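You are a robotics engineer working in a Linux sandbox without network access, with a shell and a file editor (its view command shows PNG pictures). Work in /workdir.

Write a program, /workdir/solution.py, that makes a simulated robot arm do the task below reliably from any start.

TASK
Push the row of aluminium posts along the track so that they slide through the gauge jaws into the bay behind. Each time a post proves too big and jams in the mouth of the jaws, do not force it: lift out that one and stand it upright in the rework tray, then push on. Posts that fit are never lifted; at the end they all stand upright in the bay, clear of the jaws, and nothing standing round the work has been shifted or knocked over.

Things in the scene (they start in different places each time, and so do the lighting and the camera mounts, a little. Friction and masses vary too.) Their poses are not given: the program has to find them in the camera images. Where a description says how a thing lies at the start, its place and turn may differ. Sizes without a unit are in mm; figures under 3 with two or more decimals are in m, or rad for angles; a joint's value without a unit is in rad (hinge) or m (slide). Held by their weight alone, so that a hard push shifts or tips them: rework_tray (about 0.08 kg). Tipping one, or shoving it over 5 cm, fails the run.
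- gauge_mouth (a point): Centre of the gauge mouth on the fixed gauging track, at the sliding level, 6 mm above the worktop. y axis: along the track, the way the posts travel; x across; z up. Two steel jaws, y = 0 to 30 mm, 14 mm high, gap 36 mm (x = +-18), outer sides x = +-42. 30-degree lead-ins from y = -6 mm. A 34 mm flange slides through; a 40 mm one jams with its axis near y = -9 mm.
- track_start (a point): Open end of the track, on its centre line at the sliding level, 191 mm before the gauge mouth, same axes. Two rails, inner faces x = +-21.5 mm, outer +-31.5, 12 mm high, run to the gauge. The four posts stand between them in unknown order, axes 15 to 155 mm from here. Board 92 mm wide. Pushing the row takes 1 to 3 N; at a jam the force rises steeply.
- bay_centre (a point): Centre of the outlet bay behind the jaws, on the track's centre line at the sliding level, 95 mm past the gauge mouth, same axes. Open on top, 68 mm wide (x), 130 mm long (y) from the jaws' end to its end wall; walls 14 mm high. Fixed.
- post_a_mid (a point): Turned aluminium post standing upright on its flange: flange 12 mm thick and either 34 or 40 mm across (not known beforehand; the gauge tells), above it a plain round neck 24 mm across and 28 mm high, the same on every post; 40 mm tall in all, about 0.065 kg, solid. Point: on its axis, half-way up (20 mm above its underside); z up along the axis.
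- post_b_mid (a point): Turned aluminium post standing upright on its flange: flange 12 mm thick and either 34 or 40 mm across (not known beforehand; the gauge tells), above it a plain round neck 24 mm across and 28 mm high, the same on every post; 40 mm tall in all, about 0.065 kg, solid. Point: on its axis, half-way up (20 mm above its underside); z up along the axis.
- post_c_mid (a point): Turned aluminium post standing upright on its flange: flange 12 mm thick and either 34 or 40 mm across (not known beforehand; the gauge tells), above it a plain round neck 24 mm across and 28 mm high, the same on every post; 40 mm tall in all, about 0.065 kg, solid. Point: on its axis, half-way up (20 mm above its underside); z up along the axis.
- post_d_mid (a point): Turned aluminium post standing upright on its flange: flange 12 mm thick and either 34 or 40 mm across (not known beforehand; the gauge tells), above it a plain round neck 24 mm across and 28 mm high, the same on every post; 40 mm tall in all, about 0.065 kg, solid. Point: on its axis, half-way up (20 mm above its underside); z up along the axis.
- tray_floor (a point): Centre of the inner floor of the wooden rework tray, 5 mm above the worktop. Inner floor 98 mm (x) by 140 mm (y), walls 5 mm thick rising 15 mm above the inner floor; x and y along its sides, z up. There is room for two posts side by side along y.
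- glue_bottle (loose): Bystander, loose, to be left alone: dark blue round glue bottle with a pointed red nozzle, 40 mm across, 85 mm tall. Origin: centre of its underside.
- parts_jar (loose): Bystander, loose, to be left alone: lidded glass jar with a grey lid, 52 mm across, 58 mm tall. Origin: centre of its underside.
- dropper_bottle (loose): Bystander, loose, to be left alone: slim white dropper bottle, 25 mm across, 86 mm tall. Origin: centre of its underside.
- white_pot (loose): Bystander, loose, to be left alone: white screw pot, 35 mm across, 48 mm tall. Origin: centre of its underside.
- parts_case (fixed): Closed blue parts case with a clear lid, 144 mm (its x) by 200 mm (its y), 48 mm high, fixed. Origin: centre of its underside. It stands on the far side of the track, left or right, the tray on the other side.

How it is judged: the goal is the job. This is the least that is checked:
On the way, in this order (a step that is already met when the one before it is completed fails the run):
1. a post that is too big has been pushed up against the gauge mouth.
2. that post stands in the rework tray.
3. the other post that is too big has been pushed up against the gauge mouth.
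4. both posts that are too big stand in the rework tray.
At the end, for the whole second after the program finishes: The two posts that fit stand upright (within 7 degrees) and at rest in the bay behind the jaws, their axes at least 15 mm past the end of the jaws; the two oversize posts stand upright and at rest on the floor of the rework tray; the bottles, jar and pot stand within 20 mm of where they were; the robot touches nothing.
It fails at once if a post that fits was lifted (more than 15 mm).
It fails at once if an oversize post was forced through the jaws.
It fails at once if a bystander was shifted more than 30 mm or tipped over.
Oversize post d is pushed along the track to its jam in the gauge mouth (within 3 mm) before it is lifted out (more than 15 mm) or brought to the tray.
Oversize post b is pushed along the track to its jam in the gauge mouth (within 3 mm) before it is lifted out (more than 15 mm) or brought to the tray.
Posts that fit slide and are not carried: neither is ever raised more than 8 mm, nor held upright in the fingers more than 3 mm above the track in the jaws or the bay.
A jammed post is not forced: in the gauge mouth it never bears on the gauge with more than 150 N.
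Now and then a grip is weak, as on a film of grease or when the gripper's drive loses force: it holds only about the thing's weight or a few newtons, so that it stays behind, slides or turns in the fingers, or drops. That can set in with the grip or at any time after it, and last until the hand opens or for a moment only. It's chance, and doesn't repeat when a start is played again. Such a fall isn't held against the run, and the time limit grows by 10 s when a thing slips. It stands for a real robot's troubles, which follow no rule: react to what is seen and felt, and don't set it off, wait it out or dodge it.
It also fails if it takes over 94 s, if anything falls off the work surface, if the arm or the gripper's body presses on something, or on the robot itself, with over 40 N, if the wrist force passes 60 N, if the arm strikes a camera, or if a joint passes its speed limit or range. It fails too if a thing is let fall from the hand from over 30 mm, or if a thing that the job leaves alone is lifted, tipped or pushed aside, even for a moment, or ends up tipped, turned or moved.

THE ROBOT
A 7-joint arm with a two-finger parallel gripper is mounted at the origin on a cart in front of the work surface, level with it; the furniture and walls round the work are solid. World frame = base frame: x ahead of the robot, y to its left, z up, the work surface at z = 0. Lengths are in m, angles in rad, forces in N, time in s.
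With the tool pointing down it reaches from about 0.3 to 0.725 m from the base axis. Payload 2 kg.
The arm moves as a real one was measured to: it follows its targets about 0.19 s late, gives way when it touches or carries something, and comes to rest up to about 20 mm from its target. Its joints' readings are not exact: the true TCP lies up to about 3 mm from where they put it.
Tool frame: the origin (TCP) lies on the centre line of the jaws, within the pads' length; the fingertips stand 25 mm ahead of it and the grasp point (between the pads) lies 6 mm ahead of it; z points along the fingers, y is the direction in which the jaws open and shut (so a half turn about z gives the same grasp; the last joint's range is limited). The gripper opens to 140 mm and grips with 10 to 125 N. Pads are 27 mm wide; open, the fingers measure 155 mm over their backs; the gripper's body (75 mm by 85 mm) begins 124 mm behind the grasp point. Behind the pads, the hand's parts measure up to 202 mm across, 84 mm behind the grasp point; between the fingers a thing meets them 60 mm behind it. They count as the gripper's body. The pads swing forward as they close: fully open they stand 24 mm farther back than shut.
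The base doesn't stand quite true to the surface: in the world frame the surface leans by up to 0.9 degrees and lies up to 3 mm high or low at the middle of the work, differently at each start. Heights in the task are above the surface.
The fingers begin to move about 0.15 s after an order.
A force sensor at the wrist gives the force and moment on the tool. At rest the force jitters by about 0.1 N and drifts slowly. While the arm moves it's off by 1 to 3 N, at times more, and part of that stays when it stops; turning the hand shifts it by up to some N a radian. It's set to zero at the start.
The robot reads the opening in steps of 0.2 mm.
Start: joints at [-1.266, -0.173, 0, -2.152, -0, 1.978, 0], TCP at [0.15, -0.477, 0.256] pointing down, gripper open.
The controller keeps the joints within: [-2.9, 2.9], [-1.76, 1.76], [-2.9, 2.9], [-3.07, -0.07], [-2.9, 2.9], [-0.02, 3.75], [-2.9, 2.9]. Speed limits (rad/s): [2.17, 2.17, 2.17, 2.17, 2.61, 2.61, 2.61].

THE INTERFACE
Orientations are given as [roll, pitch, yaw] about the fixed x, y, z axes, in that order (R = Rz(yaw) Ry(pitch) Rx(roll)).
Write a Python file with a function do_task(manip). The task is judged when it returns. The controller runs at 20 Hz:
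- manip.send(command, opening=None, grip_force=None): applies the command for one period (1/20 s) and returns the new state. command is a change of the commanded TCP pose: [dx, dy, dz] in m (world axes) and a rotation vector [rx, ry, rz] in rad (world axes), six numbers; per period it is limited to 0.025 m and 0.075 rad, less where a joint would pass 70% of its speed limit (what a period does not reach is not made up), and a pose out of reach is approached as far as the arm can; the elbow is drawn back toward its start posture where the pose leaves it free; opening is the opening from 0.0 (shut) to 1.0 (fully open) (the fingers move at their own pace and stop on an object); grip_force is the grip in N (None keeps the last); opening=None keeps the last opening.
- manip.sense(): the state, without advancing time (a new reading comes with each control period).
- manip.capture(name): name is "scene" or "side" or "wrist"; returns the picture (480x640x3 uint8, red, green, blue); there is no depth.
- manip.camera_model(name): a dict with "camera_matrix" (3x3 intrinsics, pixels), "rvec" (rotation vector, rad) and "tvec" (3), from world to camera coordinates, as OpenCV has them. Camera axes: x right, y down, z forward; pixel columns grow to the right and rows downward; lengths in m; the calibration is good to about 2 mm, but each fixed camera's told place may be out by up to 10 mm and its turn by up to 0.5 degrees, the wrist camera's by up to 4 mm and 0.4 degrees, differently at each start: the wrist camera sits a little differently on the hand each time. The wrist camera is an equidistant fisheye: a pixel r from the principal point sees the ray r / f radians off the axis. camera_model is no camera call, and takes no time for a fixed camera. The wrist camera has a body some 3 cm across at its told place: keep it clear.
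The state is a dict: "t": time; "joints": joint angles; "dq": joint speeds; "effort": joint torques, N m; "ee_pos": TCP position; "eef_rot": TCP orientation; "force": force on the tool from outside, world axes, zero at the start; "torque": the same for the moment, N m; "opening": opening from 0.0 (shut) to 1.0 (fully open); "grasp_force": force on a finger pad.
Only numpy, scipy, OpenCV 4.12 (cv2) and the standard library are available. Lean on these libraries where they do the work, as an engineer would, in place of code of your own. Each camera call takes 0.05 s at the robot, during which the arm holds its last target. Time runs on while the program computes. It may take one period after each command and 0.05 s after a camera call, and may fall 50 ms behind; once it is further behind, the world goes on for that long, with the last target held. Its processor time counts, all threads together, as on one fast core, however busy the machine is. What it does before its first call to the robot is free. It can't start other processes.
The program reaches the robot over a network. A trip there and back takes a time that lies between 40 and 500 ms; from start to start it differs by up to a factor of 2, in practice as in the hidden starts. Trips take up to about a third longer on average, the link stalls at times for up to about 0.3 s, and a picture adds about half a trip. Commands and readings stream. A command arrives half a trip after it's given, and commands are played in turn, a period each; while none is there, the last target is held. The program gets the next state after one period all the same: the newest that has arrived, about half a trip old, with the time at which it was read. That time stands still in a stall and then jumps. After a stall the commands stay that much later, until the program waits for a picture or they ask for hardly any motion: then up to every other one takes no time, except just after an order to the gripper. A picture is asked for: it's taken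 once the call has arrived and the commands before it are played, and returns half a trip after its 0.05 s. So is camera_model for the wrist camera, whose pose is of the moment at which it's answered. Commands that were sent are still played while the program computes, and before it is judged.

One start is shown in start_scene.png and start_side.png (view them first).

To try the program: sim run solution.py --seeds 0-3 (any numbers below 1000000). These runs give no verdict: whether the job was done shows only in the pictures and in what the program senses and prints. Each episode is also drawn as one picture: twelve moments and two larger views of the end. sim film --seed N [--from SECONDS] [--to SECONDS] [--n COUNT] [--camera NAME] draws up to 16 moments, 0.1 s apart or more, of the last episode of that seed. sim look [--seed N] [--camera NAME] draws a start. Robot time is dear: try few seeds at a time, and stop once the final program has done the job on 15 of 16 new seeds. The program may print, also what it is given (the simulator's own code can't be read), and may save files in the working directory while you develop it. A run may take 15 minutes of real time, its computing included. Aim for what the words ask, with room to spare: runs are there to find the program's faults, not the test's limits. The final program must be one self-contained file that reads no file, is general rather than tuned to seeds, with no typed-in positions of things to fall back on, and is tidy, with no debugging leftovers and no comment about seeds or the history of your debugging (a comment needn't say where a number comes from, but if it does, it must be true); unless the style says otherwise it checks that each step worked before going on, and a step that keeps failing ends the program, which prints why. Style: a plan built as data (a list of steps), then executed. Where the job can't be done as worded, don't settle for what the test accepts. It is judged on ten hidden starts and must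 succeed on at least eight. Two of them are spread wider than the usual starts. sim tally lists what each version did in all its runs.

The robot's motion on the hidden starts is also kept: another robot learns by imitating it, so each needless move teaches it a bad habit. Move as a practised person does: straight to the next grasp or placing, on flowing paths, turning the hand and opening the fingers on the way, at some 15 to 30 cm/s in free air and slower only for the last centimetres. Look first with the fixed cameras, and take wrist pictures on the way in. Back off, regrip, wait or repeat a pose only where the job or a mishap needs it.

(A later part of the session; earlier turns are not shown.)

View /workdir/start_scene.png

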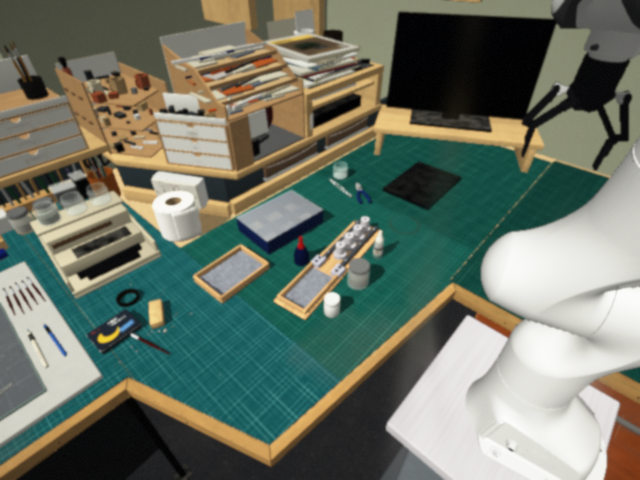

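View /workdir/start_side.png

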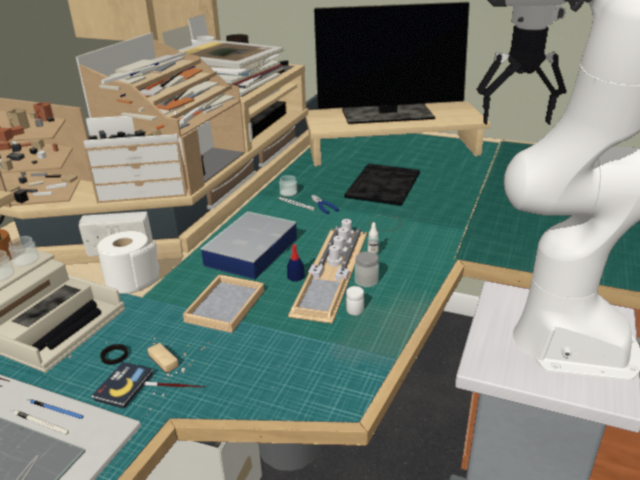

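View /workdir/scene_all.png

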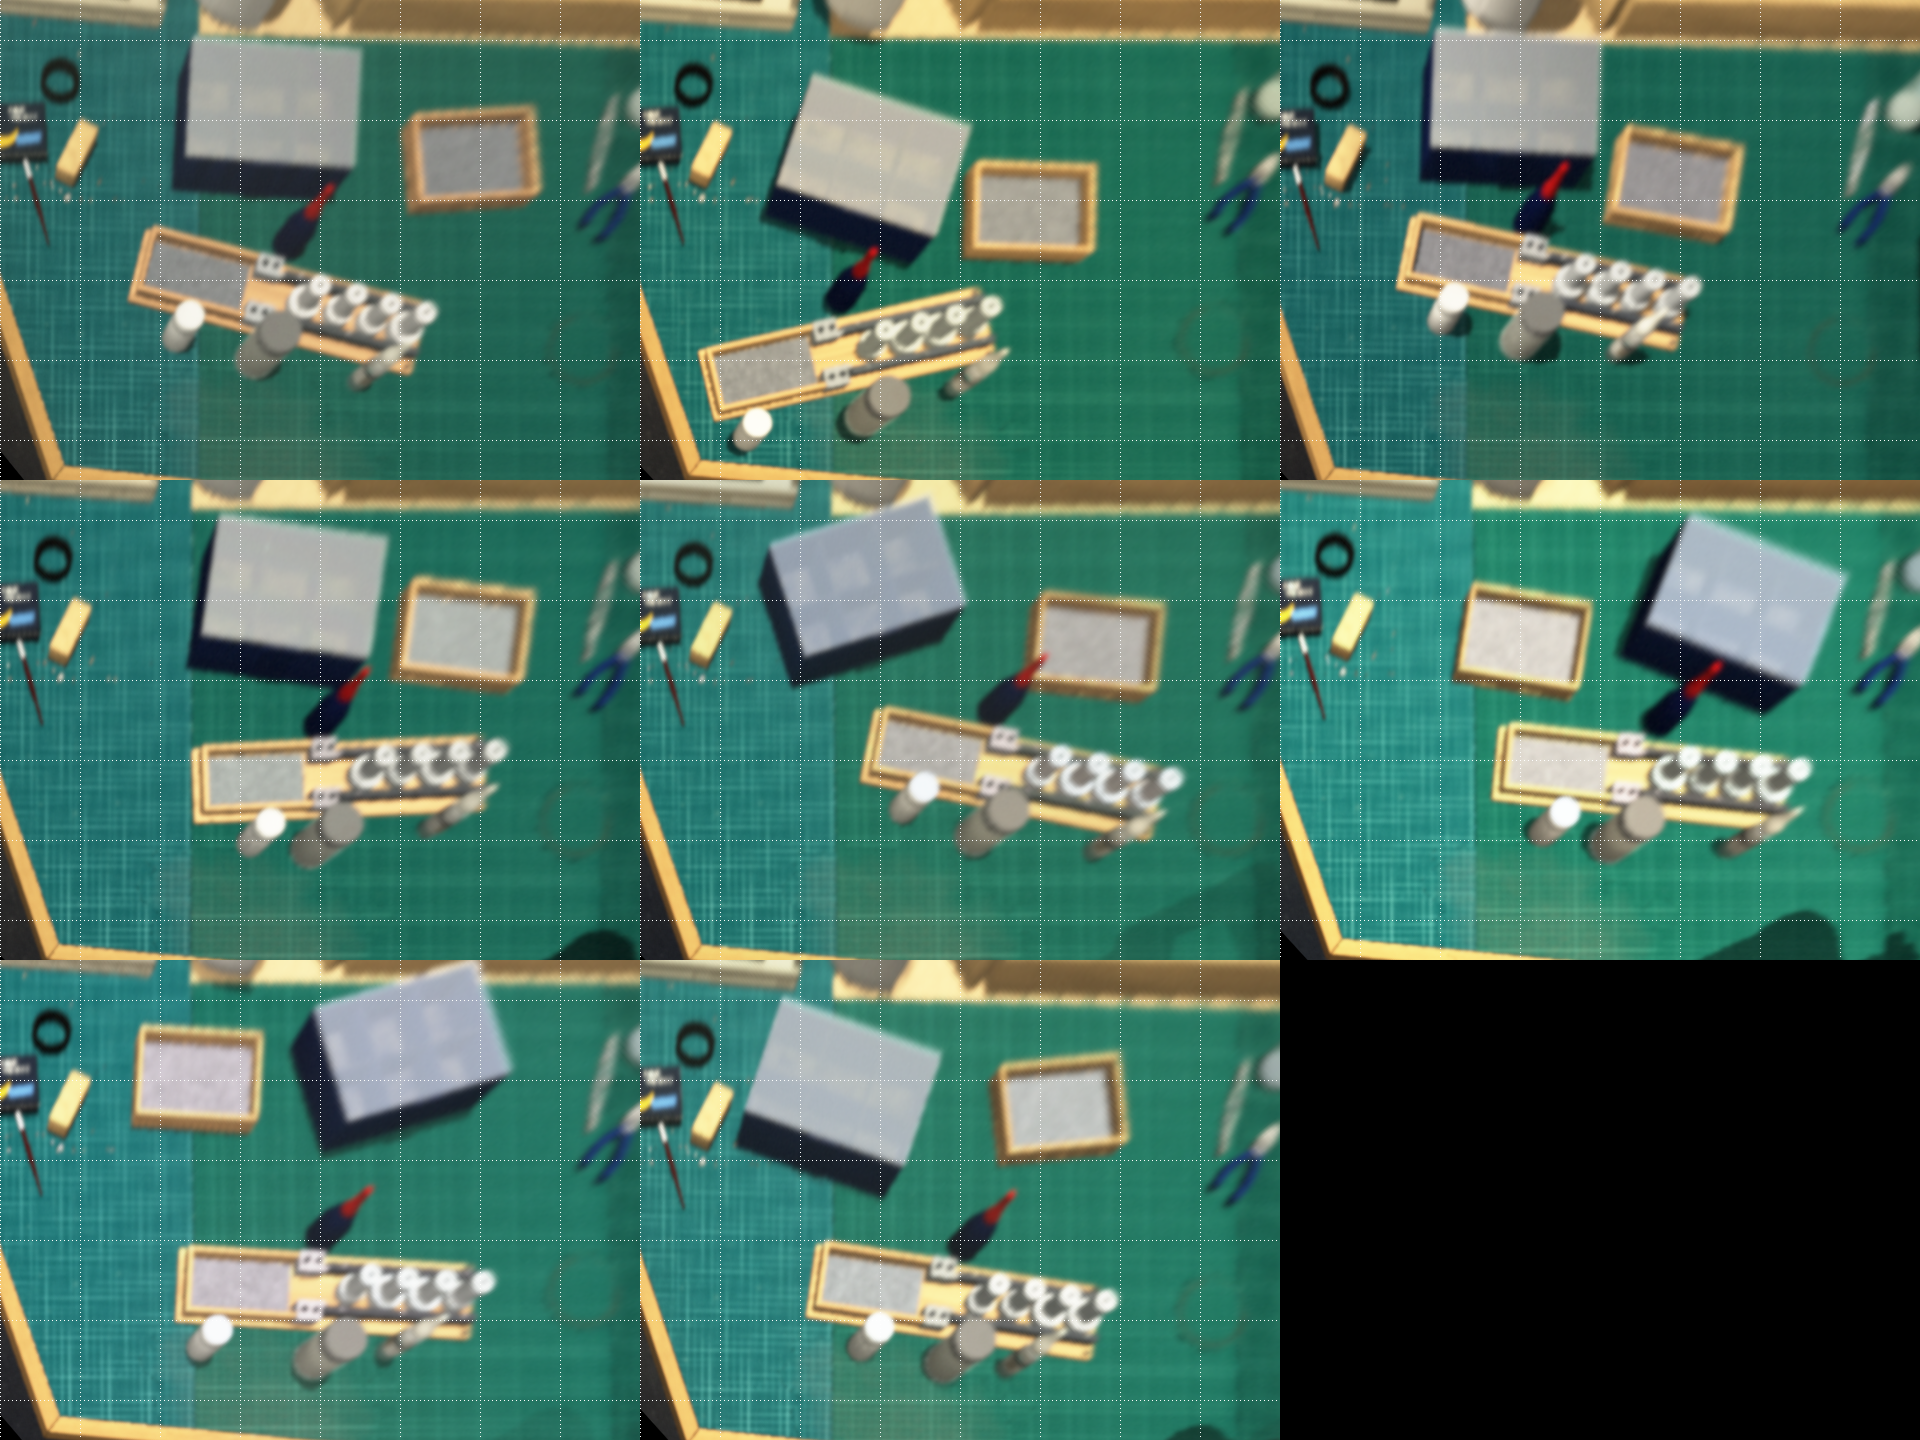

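```bash
cd /workdir; cat > probe1.py <<'E'
import numpy as np, cv2, pickle, os, time
from scipy.spatial.transform import Rotation as Ro
def do_task(manip):
    s=manip.sense()
    d={'log':[],'pics':[]}
    for n in ['scene','side','wrist']:
        d[n]=manip.capture(n); d[n+'_m']=manip.camera_model(n)
    tag='%d'%(abs(d['scene_m']['tvec'][0])*1e7)
    cp=s['ee_pos'].copy(); cr=Ro.from_euler('xyz',s['eef_rot'])
    def step(p,r,op=None):
        nonlocal cp,cr
        s=manip.send(np.r_[p-cp,(r*cr.inv()).as_rotvec()],opening=op); cp=p.copy();cr=r
        d['log'].append((p.copy(),r.as_rotvec(),op,s))
    def go(p,T,op=None,hold=1.0,yaw=-np.pi/2):
        p=np.array(p);p0=cp.copy();r0=cr;rv=(Ro.from_euler('xyz',[np.pi,0,yaw])*r0.inv()).as_rotvec()
        n=int(T*20)
        for i in range(1,n+1):
            u=i/n;u=u*u*(3-2*u)
            step(p0+(p-p0)*u,Ro.from_rotvec(rv*u)*r0,op)
        for i in range(int(hold*20)): step(cp,cr,op)
    def pic():
        t0=manip.sense()['t'];im=manip.capture('wrist');s=manip.sense();m=manip.camera_model('wrist')
        d['pics'].append((im,m,s,manip.sense(),t0))
    go([0.48,-0.10,0.2],2.5,0.0);pic()
    go([0.48,-0.14,0.12],1,0.0);pic()
    go([0.48,-0.04,0.12],3,0.33);pic()
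    go([0.48,-0.04,0.13],1,0.17)
    go([0.485,-0.04,0.13],1,0.17)
    go([0.48,-0.04,0.125],1,0.17);pic()
    go([0.66,-0.15,0.12],1.5,0.17);pic()
    go([0.70,0.15,0.12],2,0.17);pic()
    go([0.48,0.0,0.12],2,0.0);pic()
    pickle.dump(d,open('data/p1_%s.pkl'%tag,'wb')); print(tag)
E
sim run probe1.py --seeds 0-1; ls pics
cat > v3.py <<'E'
import pickle,cv2,numpy as np,sys
from scipy.spatial.transform import Rotation as Ro
np.set_printoptions(precision=1,suppress=True,linewidth=200)
d=pickle.load(open('data/p1_3127900.pkl','rb'))
for p,r,op,s in d['log'][::4]:
    print('%.2f'%s['t'],p*1e3,(s['ee_pos']-p)*1e3,(Ro.from_euler('xyz',s['eef_rot'])*Ro.from_rotvec(r).inv()).as_rotvec()*1e3,s['force'],'%.3f'%s['opening'])
ims=[p[0][:,:,::-1] for p in d['pics']]
cv2.imwrite('w.png',np.vstack([np.hstack(ims[:3]),np.hstack(ims[4:7])]))
for p in d['pics']: print(p[4],p[2]['t'],p[3]['t'])
E
python v3.py
```

View /workdir/w.png

```text
seed 0: ran (27.47 s)
  peaks (forces smoothed over 0.04 s; joint_speed as a share of its limit): {'wrist_N': 1.35, 'joint_speed': 0.35}
  printed:
    3127900
seed 1: ran (27.72 s)
  peaks (forces smoothed over 0.04 s; joint_speed as a share of its limit): {'wrist_N': 0.93, 'joint_speed': 0.35}
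  printed:
    3467543
seed 0 drawn, picture: /workdir/pics/film_10_0.png
seed 1 drawn, picture: /workdir/pics/film_10_1.png
2 run
film_10_0.png
film_10_1.png
0.46 [ 150.1 -475.4  254.9] [-0.4 -0.4  0.1] [-0.  -0.   0.4] [ 0.  -0.1  0.1] 1.000
0.66 [ 158.9 -465.3  253.4] [ -9.2 -10.5   1.5] [0.1 0.  8.6] [-0.2 -0.2 -0.1] 0.943
0.86 [ 178.  -443.7  250.3] [-24.4 -28.2   1.8] [ 5.6  3.2 26.4] [-0.1 -1.2 -0.2] 0.587
1.06 [ 205.1 -412.8  245.8] [-37.6 -45.4   1.9] [14.  10.7 42.9] [-0.8  0.  -0.1] 0.230
1.26 [ 238.3 -375.   240.2] [-45.6 -55.7   4.2] [20.6 16.3 54.8] [-0.9 -0.4 -0.1] 0.000
1.46 [ 275.6 -332.6  234. ] [-49.9 -60.9   6.8] [22.4 18.9 63.6] [ 0.  -0.6 -0.6] 0.000
1.66 [ 314.9 -287.9  227.5] [-52.6 -63.3   7.9] [20.4 20.5 68.7] [ 0.6 -0.3  0.9] 0.000
1.86 [ 354.1 -243.2  220.9] [-53.6 -62.7   8.1] [16.5 22.1 70.4] [ 1.6 -1.2 -0.3] 0.000
2.06 [ 391.4 -200.8  214.7] [-52.8 -59.4   7.8] [10.8 23.3 68.9] [ 1.3 -0.2 -0.1] 0.000
2.26 [ 424.6 -163.   209.2] [-51.7 -53.4   8.9] [-1.2 22.  63.5] [1.6 0.6 1.3] 0.000
2.46 [ 451.7 -132.1  204.7] [-49.7 -44.5   6.6] [-12.9  20.5  55. ] [ 0.4  0.3 -0.9] 0.000
2.66 [ 470.8 -110.5  201.5] [-40.6 -31.3   4.4] [-8.9 14.7 41.7] [ 1.3  0.2 -0.2] 0.000
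2.86 [ 479.6 -100.4  200.1] [-26.8 -14.7   2.1] [ 2.5 10.5 25.4] [ 1.4 -0.3  0.2] 0.000
3.06 [ 480. -100.  200.] [-13.6  -0.4  -0.8] [ 5.9 12.6 12.9] [1.9 0.2 0.5] 0.000
3.26 [ 480. -100.  200.] [-9.3  3.5 -2. ] [ 7.5 14.8  9.1] [ 1.4 -0.1  0.1] 0.000
3.46 [ 480. -100.  200.] [-9.2  1.8 -1.7] [ 8.1 14.3  6.8] [ 0.8 -0.3  0.1] 0.000
3.66 [ 480. -100.  200.] [-9.2  1.7 -1.3] [ 8.2 13.8  6.6] [ 0.8 -0.3 -0.2] 0.000
3.86 [ 480. -100.  200.] [-9.2  2.  -1.2] [ 8.4 13.9  6.8] [ 0.9 -0.3 -0.1] 0.000
4.28 [ 480.  -102.4  195.1] [-9.3  4.8  3.4] [ 9.5 14.6  7. ] [ 1.1 -0.2  0. ] 0.000
4.47 [ 480.  -111.3  177.5] [-8.5 11.8 19.7] [ 8.6 13.6  7.1] [1.2 0.5 0. ] 0.000
4.67 [ 480. -123.  154.] [-5.9 15.6 31.7] [ 8.  11.1  2.6] [ 1.2 -1.   0.6] 0.000
4.88 [ 480.  -133.8  132.5] [-5.5 14.6 29.6] [ 8.5 13.2 -7.3] [ 1.2 -1.  -0.1] 0.000
5.08 [ 480.  -139.7  120.6] [-5.8  9.6 17.4] [  9.7  16.2 -15.2] [ 1.1 -1.1 -1.3] 0.000
5.28 [ 480. -140.  120.] [-5.7  3.   2.3] [ 11.9  18.8 -17. ] [ 1.1 -1.2 -0.7] 0.000
5.47 [ 480. -140.  120.] [-5.3  2.1 -1. ] [ 12.6  19.3 -16.4] [ 1.1 -0.4  0.4] 0.000
5.67 [ 480. -140.  120.] [-4.8  3.1 -0.9] [ 12.6  18.5 -14.2] [ 1.3 -0.3  0.2] 0.000
5.88 [ 480. -140.  120.] [-4.7  3.1 -0.9] [ 12.5  18.4 -13.9] [ 1.2 -0.5  0. ] 0.000
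6.08 [ 480. -140.  120.] [-4.8  3.  -0.9] [ 12.4  18.3 -14. ] [ 1.2 -0.4  0. ] 0.000
6.46 [ 480.  -139.3  120. ] [-4.7  2.4 -0.9] [ 12.5  18.3 -13.6] [ 1.2 -0.4 -0.1] 0.000
6.66 [ 480.  -136.2  120. ] [-4.6 -0.4 -0.9] [ 12.5  18.3 -13. ] [ 1.4 -0.3  0. ] 0.235
6.86 [ 480.  -131.1  120. ] [-4.1 -3.5 -0.8] [12.6 18.3 -8.8] [ 1.2 -0.5  0.2] 0.330
7.06 [ 480.  -124.4  120. ] [-3.  -6.2 -0.9] [12.6 18.4 -0.3] [ 0.9 -0.5  0.3] 0.330
7.26 [ 480.  -116.3  120. ] [-2.4 -8.4 -1.6] [12.9 20.2  7. ] [ 1.  -0.1 -0.3] 0.330
7.46 [ 480.  -107.2  120. ] [-1.8 -9.8 -2.8] [13.2 22.5  8.8] [1.  0.1 0. ] 0.330
7.66 [480.  -97.5 120. ] [ -1.1 -10.7  -4. ] [13.1 24.3  9.4] [ 0.9 -0.6 -0.2] 0.330
7.86 [480.  -87.5 120. ] [ -0.9 -11.5  -4.3] [12.3 25.3  9.6] [ 1.6 -0.3  0.6] 0.330
8.06 [480.  -77.6 120. ] [ -1.  -11.8  -4.1] [11.  25.7  9.7] [ 1.2 -0.1 -0.4] 0.330
8.26 [480.  -68.2 120. ] [ -1.2 -11.7  -3.9] [ 9.8 26.1  9.8] [ 1.5 -0.7 -0. ] 0.330
8.46 [480.  -59.5 120. ] [ -1.4 -11.1  -3.9] [ 8.7 26.5  9.9] [ 0.7 -0.3  0.2] 0.330
8.66 [480. -52. 120.] [ -1.5 -10.   -3.9] [ 7.8 26.7 10. ] [ 1.1 -1.3 -0.5] 0.330
8.86 [480.  -46.1 120. ] [-1.6 -8.3 -3.9] [ 7.  27.  10.1] [ 0.8 -0.3 -0.6] 0.330
9.06 [480. -42. 120.] [-1.6 -6.  -3.9] [ 6.3 27.  10.3] [ 0.5 -0.6 -0. ] 0.330
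9.26 [480.  -40.1 120. ] [-1.7 -3.  -3.9] [ 5.9 27.2 10.5] [ 1.1 -0.3  0.1] 0.330
9.45 [480. -40. 120.] [-1.8 -0.7 -3.9] [ 5.9 27.2 10.4] [ 1.1 -0.2 -0.1] 0.330
9.66 [480. -40. 120.] [-1.8 -0.5 -3.9] [ 6.2 27.1  9.8] [ 1.2 -0.7 -0.1] 0.330
9.86 [480. -40. 120.] [-1.8 -0.7 -3.9] [ 6.5 27.1  9.2] [ 1.  -0.6 -0.1] 0.330
10.06 [480. -40. 120.] [-1.8 -0.6 -3.8] [ 6.8 27.   9.1] [ 1.2 -0.4 -0.1] 0.330
10.26 [480. -40. 120.] [-1.8 -0.5 -3.8] [ 7.1 27.   9.1] [ 1.  -0.5 -0.1] 0.330
10.68 [480.  -40.  120.6] [-1.8 -0.3 -4.4] [ 7.5 26.9  8.9] [ 1.1 -0.5  0. ] 0.330
10.88 [480.  -40.  122.8] [-1.7 -0.4 -6.5] [ 7.6 26.6  8.7] [ 1.1 -0.5 -0. ] 0.171
11.07 [480.  -40.  125.7] [-1.1 -0.4 -8.1] [ 7.3 23.8  8.7] [ 1.  -0.3 -0.6] 0.169
11.28 [480.  -40.  128.4] [-0.  -0.5 -8.3] [ 6.7 18.7  8.8] [ 0.5 -0.3 -0. ] 0.169
11.47 [480.  -40.  129.9] [ 1.1 -0.6 -7.2] [ 6.1 13.4  8.8] [ 1.1 -0.4 -0.8] 0.169
11.68 [480. -40. 130.] [ 1.8 -0.7 -5.6] [5.7 9.8 8.8] [ 1.  -0.5  0.2] 0.169
11.88 [480. -40. 130.] [ 2.  -0.6 -5.2] [5.8 9.  8.8] [ 1.1 -0.4 -0.1] 0.169
12.07 [480. -40. 130.] [ 2.  -0.6 -5.2] [6.1 9.1 8.7] [ 1.2 -0.2 -0.2] 0.169
12.28 [480. -40. 130.] [ 2.  -0.5 -5.2] [6.3 9.  8.6] [ 1.2 -0.3 -0.2] 0.169
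12.47 [480. -40. 130.] [ 2.  -0.5 -5.2] [6.5 9.  8.5] [ 1.1 -0.2 -0. ] 0.169
12.68 [480.3 -40.  130. ] [ 1.7 -0.4 -5.2] [6.7 9.  8.4] [ 1.2 -0.3 -0.1] 0.169
12.88 [481.4 -40.  130. ] [ 0.6 -0.4 -5.2] [6.8 8.9 8.3] [ 1.2 -0.2 -0.1] 0.169
13.07 [482.9 -40.  130. ] [-0.8 -0.2 -5.2] [7.  8.9 8.2] [ 1.4 -0.3 -0.1] 0.169
13.28 [484.2 -40.  130. ] [-2.1 -0.1 -5.1] [7.1 8.9 8.1] [ 1.2 -0.3 -0.2] 0.169
13.47 [485. -40. 130.] [-2.9  0.1 -5.2] [7.2 8.9 8. ] [ 0.9 -0.3 -0. ] 0.169
13.68 [485. -40. 130.] [-2.9  0.2 -5.2] [7.3 8.9 7.9] [ 1.1 -0.3 -0. ] 0.169
13.88 [485. -40. 130.] [-2.9  0.2 -5.1] [7.5 8.8 7.9] [ 1.  -0.3 -0. ] 0.169
14.07 [485. -40. 130.] [-2.9  0.3 -5.2] [7.6 8.9 7.8] [ 1.1 -0.3 -0.1] 0.169
14.28 [485. -40. 130.] [-2.9  0.3 -5.2] [7.7 8.9 7.8] [ 1.1 -0.3  0. ] 0.169
14.47 [485. -40. 130.] [-2.9  0.3 -5.1] [7.8 8.8 7.8] [ 1.  -0.3 -0. ] 0.169
14.68 [484.7 -40.  129.7] [-2.6  0.3 -4.8] [7.9 8.8 7.7] [ 1.  -0.3 -0.1] 0.169
14.88 [483.6 -40.  128.6] [-1.5  0.3 -3.7] [8.  8.8 7.7] [ 1.  -0.4 -0.1] 0.169
15.07 [482.1 -40.  127.1] [-0.   0.3 -2.3] [8.  8.8 7.5] [ 1.  -0.3  0. ] 0.169
15.28 [480.8 -40.  125.8] [ 1.3  0.2 -0.9] [8.1 8.8 7.3] [ 1.1 -0.4  0. ] 0.169
15.47 [480. -40. 125.] [ 0.9  0.2 -1.1] [ 8.4 10.9  7. ] [ 1.  -0.4 -0.1] 0.169
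15.67 [480. -40. 125.] [-0.4  0.2 -2.1] [ 8.7 13.4  6.8] [ 1.6 -0.3 -0.3] 0.169
15.88 [480. -40. 125.] [-0.7  0.2 -2.3] [ 8.8 14.   6.8] [ 1.3 -0.2  0. ] 0.169
16.07 [480. -40. 125.] [-0.7  0.3 -2.4] [ 8.8 14.   6.9] [ 1.3 -0.2  0. ] 0.169
16.27 [480. -40. 125.] [-0.7  0.3 -2.4] [ 8.9 14.   6.8] [ 1.3 -0.2 -0. ] 0.169
16.40 [480. -40. 125.] [-0.7  0.3 -2.4] [ 8.9 14.   6.9] [ 1.2 -0.2 -0. ] 0.169
16.88 [485.  -43.1 124.9] [-5.7  3.4 -2.2] [ 9.  14.   6.8] [ 1.4 -0.1 -0. ] 0.169
17.08 [504.8 -55.2 124.3] [-25.5  14.2  -1.6] [ 9.2 13.8  4.2] [ 0.9 -0.1  0.4] 0.169
17.28 [534.9 -73.5 123.5] [-44.9  25.    2.3] [ 7.3  3.8 -6.7] [-0.1  0.2  0.2] 0.169
17.48 [570.  -95.  122.5] [-51.5  31.7   4.9] [  5.1 -12.6 -11.8] [ 1.7  0.7 -0.9] 0.169
17.68 [ 605.1 -116.5  121.5] [-51.5  31.7   4. ] [  1.  -19.1 -12. ] [-0.2  0.7  0.1] 0.169
17.88 [ 635.2 -134.8  120.7] [-46.6  26.6   2.7] [ -3.6 -16.9 -11.7] [ 2.   0.4 -0.1] 0.169
18.08 [ 655.  -146.9  120.1] [-34.9  18.2   1.3] [ -7.3 -13.6 -11. ] [ 1.7  0.  -0.1] 0.169
18.28 [ 660. -150.  120.] [-16.5   6.8  -0.8] [ -9.4 -10.4 -10.5] [ 2.2 -0.9  0. ] 0.169
18.48 [ 660. -150.  120.] [-5.1  0.5 -3.1] [-10.3  -8.1 -10.4] [ 1.6 -0.9 -0.4] 0.169
18.68 [ 660. -150.  120.] [-2.9 -0.  -3.1] [-10.3  -6.8 -10.3] [ 1.  -0.1 -0.1] 0.169
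18.88 [ 660. -150.  120.] [-2.6 -0.1 -2.3] [-10.3  -6.9 -10.3] [ 1.2 -0.3 -0. ] 0.169
19.08 [ 660. -150.  120.] [-2.7 -0.1 -2.3] [-10.2  -6.8 -10.3] [ 1.1 -0.5 -0.2] 0.169
19.48 [ 660.1 -149.4  120. ] [-2.7 -0.7 -2.3] [-10.2  -6.7 -10.3] [ 1.1 -0.4 -0.2] 0.169
19.68 [ 661.7 -137.1  120. ] [ -4.4 -12.8  -2.3] [-10.1  -6.7 -10.1] [ 1.  -0.5 -0.3] 0.169
19.88 [ 665.2 -111.3  120. ] [ -6.3 -31.7  -2.4] [-5.7 -7.6 -1.1] [ 0.2 -1.6 -0.8] 0.169
20.07 [669.9 -75.5 120. ] [ -6.7 -45.3  -2.5] [ 1.9 -9.   6.6] [ 1.6 -0.9 -0.9] 0.169
20.27 [675.5 -33.5 120. ] [ -6.5 -50.   -2.5] [ 8.8 -9.7  8.4] [ 1.8 -1.6 -0.1] 0.169
20.48 [681.5  11.2 120. ] [ -8.6 -51.1  -2.4] [11.7 -9.   9.7] [ 0.2 -0.5  0.2] 0.169
20.68 [687.3  55.1 120. ] [-11.2 -50.   -1.5] [12.2 -7.7 10.5] [ 1.9 -0.2 -0.8] 0.169
20.88 [692.6  94.4 120. ] [-12.1 -45.4  -0.8] [12.4 -6.7 10.8] [ 1.8 -0.7 -0. ] 0.169
21.07 [696.8 125.7 120. ] [-11.9 -36.8  -1. ] [12.3 -5.3 11. ] [ 2.1 -0.5 -0.1] 0.169
21.27 [699.4 145.2 120. ] [-10.4 -24.   -1.3] [11.7 -4.1 10.9] [1.3 0.8 0.5] 0.169
21.48 [700. 150. 120.] [-7.7 -7.2 -1.8] [11.4 -3.2 10.6] [1.  0.  0.3] 0.169
21.68 [700. 150. 120.] [-5.4  0.8 -2.3] [11.9 -2.8 10.3] [ 1.   0.3 -0.2] 0.169
21.88 [700. 150. 120.] [-4.4  0.9 -2.3] [11.9 -2.6  9.9] [ 1.1 -0.3 -0. ] 0.169
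22.07 [700. 150. 120.] [-4.2  0.4 -2. ] [11.6 -2.8  9.3] [ 1.  -0.3  0.2] 0.169
22.15 [700. 150. 120.] [-4.1  0.1 -2. ] [11.3 -2.8  9. ] [ 1.  -0.1 -0.1] 0.169
22.81 [699.6 149.7 120. ] [-3.4 -1.1 -2.1] [ 9.  -3.2  7.6] [ 1.1 -0.2 -0. ] 0.169
23.01 [690.5 143.6 120. ] [ 5.7  4.9 -2.1] [ 8.4 -3.3  7.5] [0.9 0.1 0.1] 0.113
23.21 [671.6 130.6 120. ] [23.6 14.6 -3.6] [ 5.3 -0.5  4.1] [1.3 0.6 0.6] 0.000
23.41 [645.4 112.8 120. ] [36.2 21.8 -8.2] [-5.5 17.3 -4.2] [ 1.8 -0.1 -0.1] 0.000
23.61 [614.6  91.7 120. ] [45.9 26.6 -7.8] [-13.3  20.9  -7.6] [ 2.   0.2 -0.6] 0.000
23.81 [581.8  69.4 120. ] [50.2 26.6 -6. ] [-17.9  22.9  -7.7] [ 2.8  0.2 -0.5] 0.000
24.01 [549.6  47.5 120. ] [49.4 24.5 -5.3] [-21.1  26.1  -7.5] [ 0.7  0.  -0.2] 0.000
24.06 [520.8  27.8 120. ] [70.2 38.7 -5.1] [-21.5  26.8  -7.3] [ 0.6  0.3 -1.1] 0.000
24.41 [497.9  12.2 120. ] [46.8 25.6 -2.3] [-21.6  26.5  -7.4] [ 0.2 -1.1  0.2] -0.000
24.61 [483.5   2.4 120. ] [46.8 29.4 -4.3] [-21.1  28.1  -4.3] [2.4 0.3 0.5] -0.000
24.81 [480.   0. 120.] [27.7 14.6 -6.4] [-19.5  33.1  -6.1] [ 0.  -0.1 -0.4] -0.000
25.01 [480.   0. 120.] [ 8.5  1.8 -4.6] [-16.3  32.2  -8. ] [ 0.3 -1.6 -0.2] -0.000
25.21 [480.   0. 120.] [-1.  -1.6 -3. ] [-14.4  28.9  -7.6] [ 1.  -0.8  0.3] -0.000
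25.41 [480.   0. 120.] [-2.5 -1.5 -3. ] [-14.2  27.4  -7.1] [ 1.2  0.  -0.2] -0.000
25.61 [480.   0. 120.] [-2.5 -1.5 -3.2] [-14.1  27.2  -6.9] [ 1.3 -0.3 -0. ] -0.000
3.9083 4.075 4.125
6.125 6.2583 6.3083
10.3083 10.475 10.525
16.525 16.6833 16.7333
19.2333 19.375 19.425
22.425 22.7 22.7583
25.7583 26.1 26.15
```

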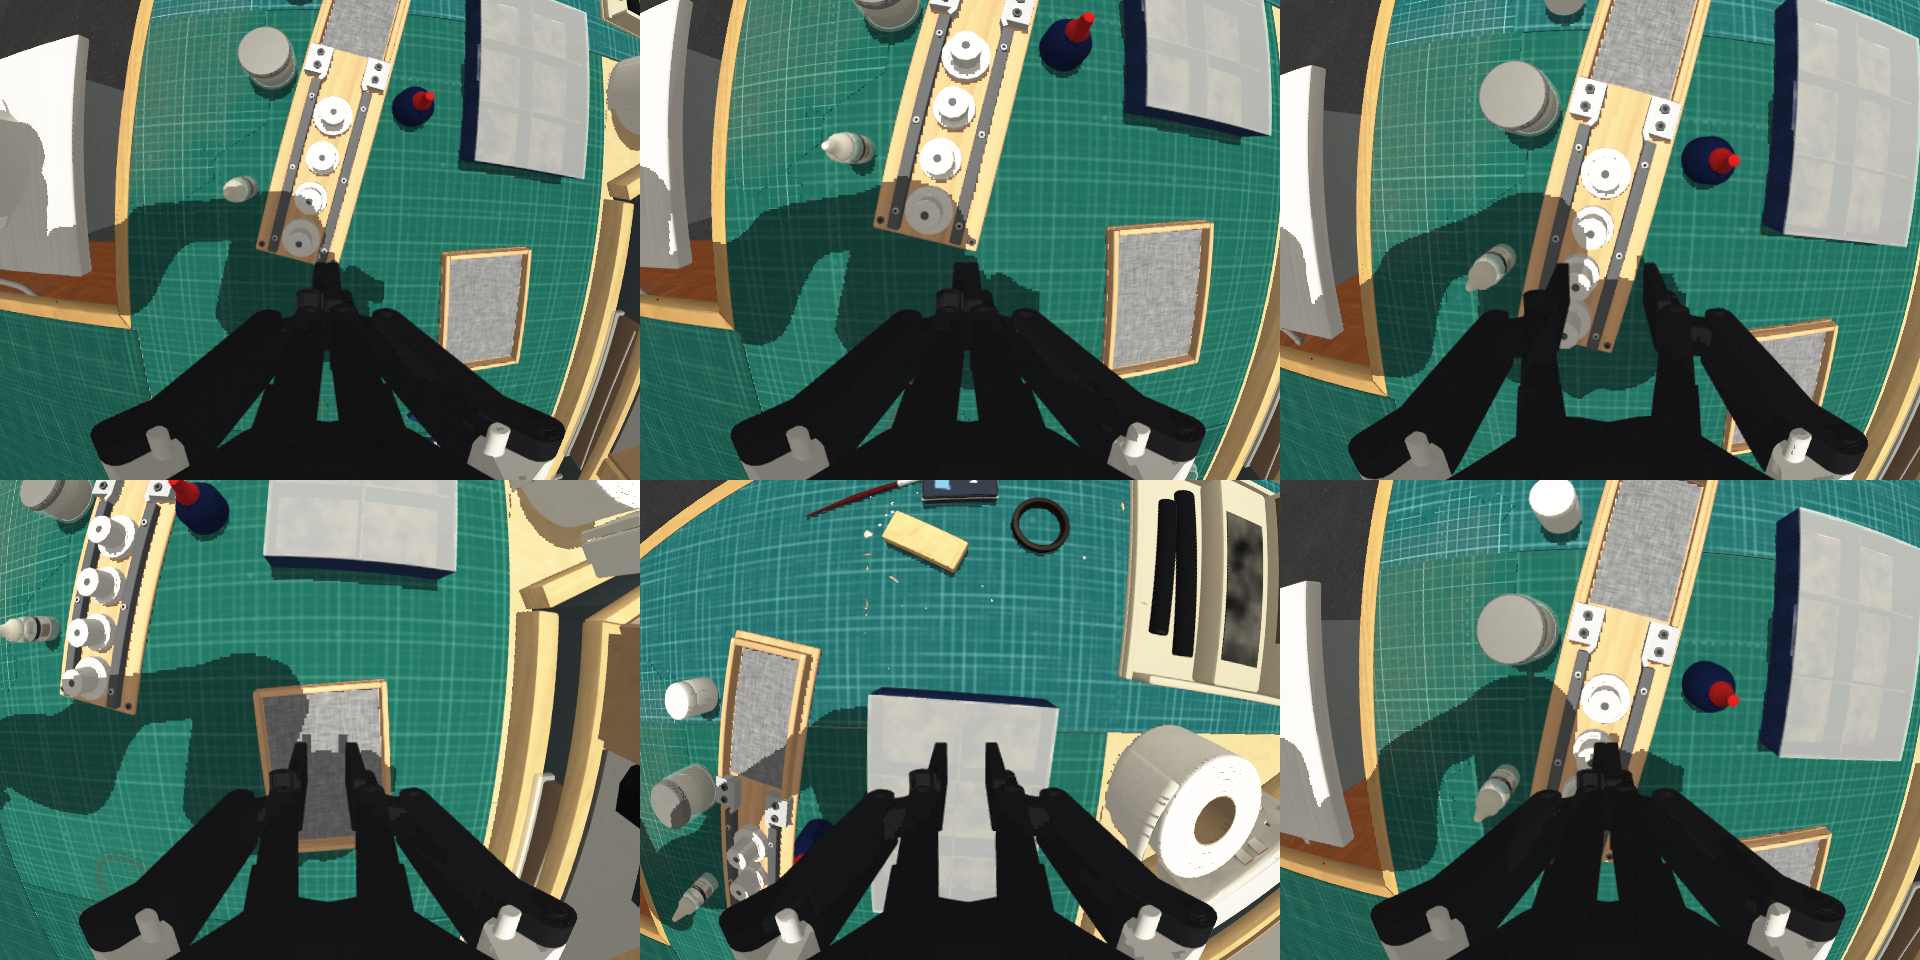

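```bash
cd /workdir; cat > kin.py <<'E'
import numpy as np
from scipy.spatial.transform import Rotation as Ro
DH=[(0,.333,0),(0,0,-np.pi/2),(0,.316,np.pi/2),(.0825,0,np.pi/2),(-.0825,.384,-np.pi/2),(0,0,np.pi/2),(.088,0,np.pi/2)]
def frames(q):
    T=np.eye(4);out=[]
    for (a,d,al),t in zip(DH,q):
        ca,sa,c,s=np.cos(al),np.sin(al),np.cos(t),np.sin(t)
        T=T@np.array([[c,-s,0,a],[s*ca,c*ca,-sa,-sa*d],[s*sa,c*sa,ca,ca*d],[0,0,0,1]]);out.append(T)
    return out
def fk(q,L):
    F=frames(q);T=F[-1];p=T[:3,3]+L*T[:3,2]
    J=np.array([np.r_[np.cross(f[:3,2],p-f[:3,3]),f[:3,2]] for f in F]).T
    return p,T[:3,:3],J
E
cat > id.py <<'E'
import pickle,numpy as np
from kin import *
np.set_printoptions(precision=4,suppress=True,linewidth=200)
d=pickle.load(open('data/p1_3127900.pkl','rb'))
for p,r,op,s in d['log'][::40]:
    P,R,J=fk(s['joints'],0)
    print(R.T@(s['ee_pos']-P),Ro.from_matrix(R.T@Ro.from_euler('xyz',s['eef_rot']).as_matrix()).as_rotvec(),s['joints'])
for p,r,op,s in d['log'][100:170:2]: print(s['t'],s['dq'],s['effort'])
E
python id.py
```

View /workdir/pics/film_10_0.png

```text
[ 0.     -0.      0.3259] [ 0. -0. -0.] [-1.266  -0.1739  0.     -2.1548  0.      1.9785  0.    ]
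[-0.     -0.      0.3259] [ 0. -0. -0.] [-0.8601 -0.3438  0.4312 -2.4045  0.1378  2.0736  0.9701]
[-0.     -0.      0.3259] [ 0. -0. -0.] [-0.5329 -0.148   0.2995 -2.301   0.0581  2.146   1.2996]
[-0.     -0.      0.3259] [ 0. -0.  0.] [-0.4219 -0.0159  0.1426 -2.3427  0.0127  2.3059  1.2916]
[-0.     -0.      0.3259] [ 0. -0. -0.] [-0.2503 -0.042   0.135  -2.3818  0.0127  2.3126  1.4365]
[-0.      0.      0.3259] [ 0. -0.  0.] [-0.1719 -0.0494  0.0849 -2.3871  0.0127  2.3134  1.4662]
[-0.      0.      0.3259] [-0. -0. -0.] [-0.1366 -0.0643  0.0501 -2.3871  0.0127  2.3134  1.4673]
[-0.     -0.      0.3259] [ 0. -0.  0.] [-0.1192 -0.0643  0.0332 -2.3871  0.0127  2.3134  1.4686]
[-0.     -0.      0.3259] [ 0. -0. -0.] [-0.1122 -0.0454  0.01   -2.3633  0.01    2.3134  1.4684]
[-0.      0.      0.3259] [-0. -0.  0.] [-0.1898  0.4633 -0.0364 -1.6732  0.0092  2.145   1.3538]
[-0.      0.      0.3259] [-0. -0.  0.] [ 0.1553  0.572   0.0555 -1.4965 -0.0222  2.0731  1.7727]
[-0.      0.      0.3259] [-0. -0. -0.] [ 0.1458  0.3926  0.0121 -1.7857 -0.0223  2.1527  1.748 ]
5.675 [ 0.0681 -0.     -0.0635 -0.0006  0.      0.002  -0.0005] [  0.46   -28.5592  -1.2299  22.319   -0.239    3.5124  -0.2512]
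5.775 [ 0.0618 -0.0005 -0.0618  0.0002 -0.002   0.0004  0.0002] [  0.5079 -28.5935  -1.1957  22.3317  -0.2446   3.5193  -0.2617]
5.875 [ 0.0588 -0.     -0.0608  0.0004 -0.001   0.0008  0.0001] [  0.5515 -28.6303  -1.1462  22.327   -0.2463   3.509   -0.2588]
5.975 [ 0.0563  0.     -0.0581 -0.     -0.0015 -0.0003  0.0002] [  0.5777 -28.6797  -1.1247  22.3244  -0.2397   3.5172  -0.2607]
6.075 [ 0.0557 -0.0004 -0.0553  0.0003 -0.0012 -0.0002 -0.0006] [  0.5772 -28.6991  -1.1214  22.3196  -0.2364   3.519   -0.2599]
6.3583 [ 0.0283 -0.0001 -0.0269  0.0006 -0.0006 -0.0004 -0.0002] [  0.4923 -28.7781  -1.0893  22.3182  -0.2396   3.5227  -0.2536]
6.4583 [ 0.0119 -0.0008 -0.0119 -0.0007 -0.0007  0.0006  0.0005] [  0.5448 -28.7991  -1.1663  22.3179  -0.2435   3.5109  -0.2457]
6.5583 [ 0.0284  0.0007 -0.027   0.0005  0.0001  0.0007  0.0002] [  0.6882 -28.8031  -1.0878  22.2825  -0.2399   3.5133  -0.2314]
6.6583 [ 0.0448 -0.0003 -0.0354  0.0008  0.0006  0.001  -0.    ] [  0.7479 -28.8487  -0.9841  22.2176  -0.2219   3.5089  -0.1922]
6.7583 [ 0.0545  0.0005 -0.0342  0.0002 -0.0003 -0.0001  0.0001] [  0.7606 -28.9059  -0.9526  22.1199  -0.1815   3.4949  -0.1224]
6.8583 [ 0.0609  0.0005 -0.0274  0.      0.0003 -0.0003 -0.0003] [  0.7306 -28.9676  -0.9566  21.9962  -0.1322   3.4727  -0.015 ]
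6.9583 [ 0.0649  0.0001 -0.0221 -0.0005  0.0005 -0.0005 -0.0003] [  0.7044 -29.0454  -0.9892  21.832   -0.0731   3.4532   0.1052]
7.0583 [ 0.0682  0.0001 -0.0178 -0.003  -0.0002  0.0006 -0.0003] [  0.6937 -29.1507  -0.9966  21.737   -0.0074   3.4393   0.2517]
7.1583 [ 0.0712 -0.0003 -0.0131 -0.0089  0.001  -0.      0.022 ] [  0.7153 -29.3611  -0.9735  21.7404   0.0476   3.4783   0.3309]
7.2583 [ 0.0753  0.0007 -0.0071 -0.0124 -0.0007 -0.0009  0.0514] [  0.7443 -29.565   -0.9572  21.7594   0.0498   3.5042   0.3267]
7.35 [ 0.0802 -0.0004 -0.0025 -0.0148 -0.0003  0.0042  0.0693] [  0.7276 -29.7673  -0.986   21.7568   0.0809   3.5113   0.3232]
7.4583 [ 0.0851 -0.0002 -0.001  -0.0165  0.0007  0.0077  0.0788] [  0.6735 -29.9763  -0.9993  21.7341   0.0911   3.5048   0.3273]
7.5583 [ 0.0886  0.     -0.0005 -0.0183  0.0001  0.0081  0.086 ] [  0.6608 -30.1798  -0.9746  21.7239   0.1068   3.5109   0.3256]
7.6583 [ 0.0905 -0.0095  0.     -0.0227  0.      0.008   0.0901] [  0.6503 -30.2577  -0.9259  21.7312   0.127    3.4999   0.3248]
7.7583 [ 0.0933 -0.0202 -0.0005 -0.0291 -0.0008  0.0046  0.0929] [  0.6486 -30.1788  -0.8758  21.7188   0.1496   3.4992   0.3139]
7.8583 [ 0.0959 -0.0267  0.0002 -0.0307  0.0008  0.0056  0.0944] [  0.636  -30.0276  -0.8158  21.7071   0.1702   3.507    0.3217]
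7.9583 [ 0.0972 -0.0304  0.0002 -0.0328 -0.0004  0.0033  0.0973] [  0.6283 -29.8648  -0.7683  21.6842   0.1926   3.5102   0.3139]
8.0583 [ 0.0989 -0.0303  0.0002 -0.0309  0.0002  0.0033  0.0972] [  0.6172 -29.7238  -0.7124  21.6784   0.2152   3.5037   0.3142]
8.15 [ 0.0986 -0.0271 -0.0004 -0.0315 -0.      0.0042  0.0974] [  0.6073 -29.6161  -0.672   21.6812   0.2363   3.4982   0.3205]
8.2583 [ 0.0969 -0.0245  0.0013 -0.0288 -0.0001  0.0032  0.0967] [  0.5993 -29.5284  -0.6391  21.6865   0.2648   3.5113   0.3173]
8.3583 [ 0.0947 -0.0218 -0.0001 -0.0256  0.0002  0.0025  0.0942] [  0.5964 -29.4441  -0.6186  21.6738   0.2691   3.5062   0.3089]
8.4583 [ 0.0925 -0.0198  0.0004 -0.023  -0.0004  0.0036  0.0917] [  0.5676 -29.3761  -0.605   21.6787   0.2848   3.5048   0.3163]
8.5583 [ 0.0891 -0.0187  0.0009 -0.0214  0.0006  0.0038  0.0882] [  0.5695 -29.3184  -0.6141  21.6711   0.2932   3.5225   0.3228]
8.6583 [ 0.0844 -0.0159 -0.0001 -0.0186 -0.0001  0.004   0.0837] [  0.5449 -29.2622  -0.6486  21.662    0.3091   3.512    0.309 ]
8.7583 [ 0.0798 -0.0141  0.0007 -0.0169  0.0002  0.0039  0.0794] [  0.5443 -29.1999  -0.7046  21.6703   0.3231   3.5173   0.3102]
8.8583 [ 0.0739 -0.0115 -0.0005 -0.0135 -0.0002  0.0028  0.0732] [  0.5265 -29.1507  -0.8122  21.6567   0.3206   3.5146   0.3083]
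8.9583 [ 0.0673 -0.0098  0.0008 -0.012  -0.0007  0.0032  0.0673] [  0.512  -29.1037  -0.9411  21.6598   0.3118   3.5205   0.3084]
9.0583 [ 0.0603 -0.0099 -0.0007 -0.0111 -0.0002  0.0012  0.0585] [  0.5022 -29.0806  -1.0922  21.658    0.3177   3.519    0.312 ]
9.1583 [ 0.051  -0.0078  0.0002 -0.0085 -0.0006  0.0014  0.0496] [  0.4976 -29.0509  -1.2696  21.6689   0.32     3.5211   0.3163]
9.2583 [ 0.0494 -0.0054 -0.0101 -0.0068  0.0006  0.0001  0.0389] [  0.4595 -29.0319  -1.41    21.6602   0.2956   3.5217   0.3119]
```

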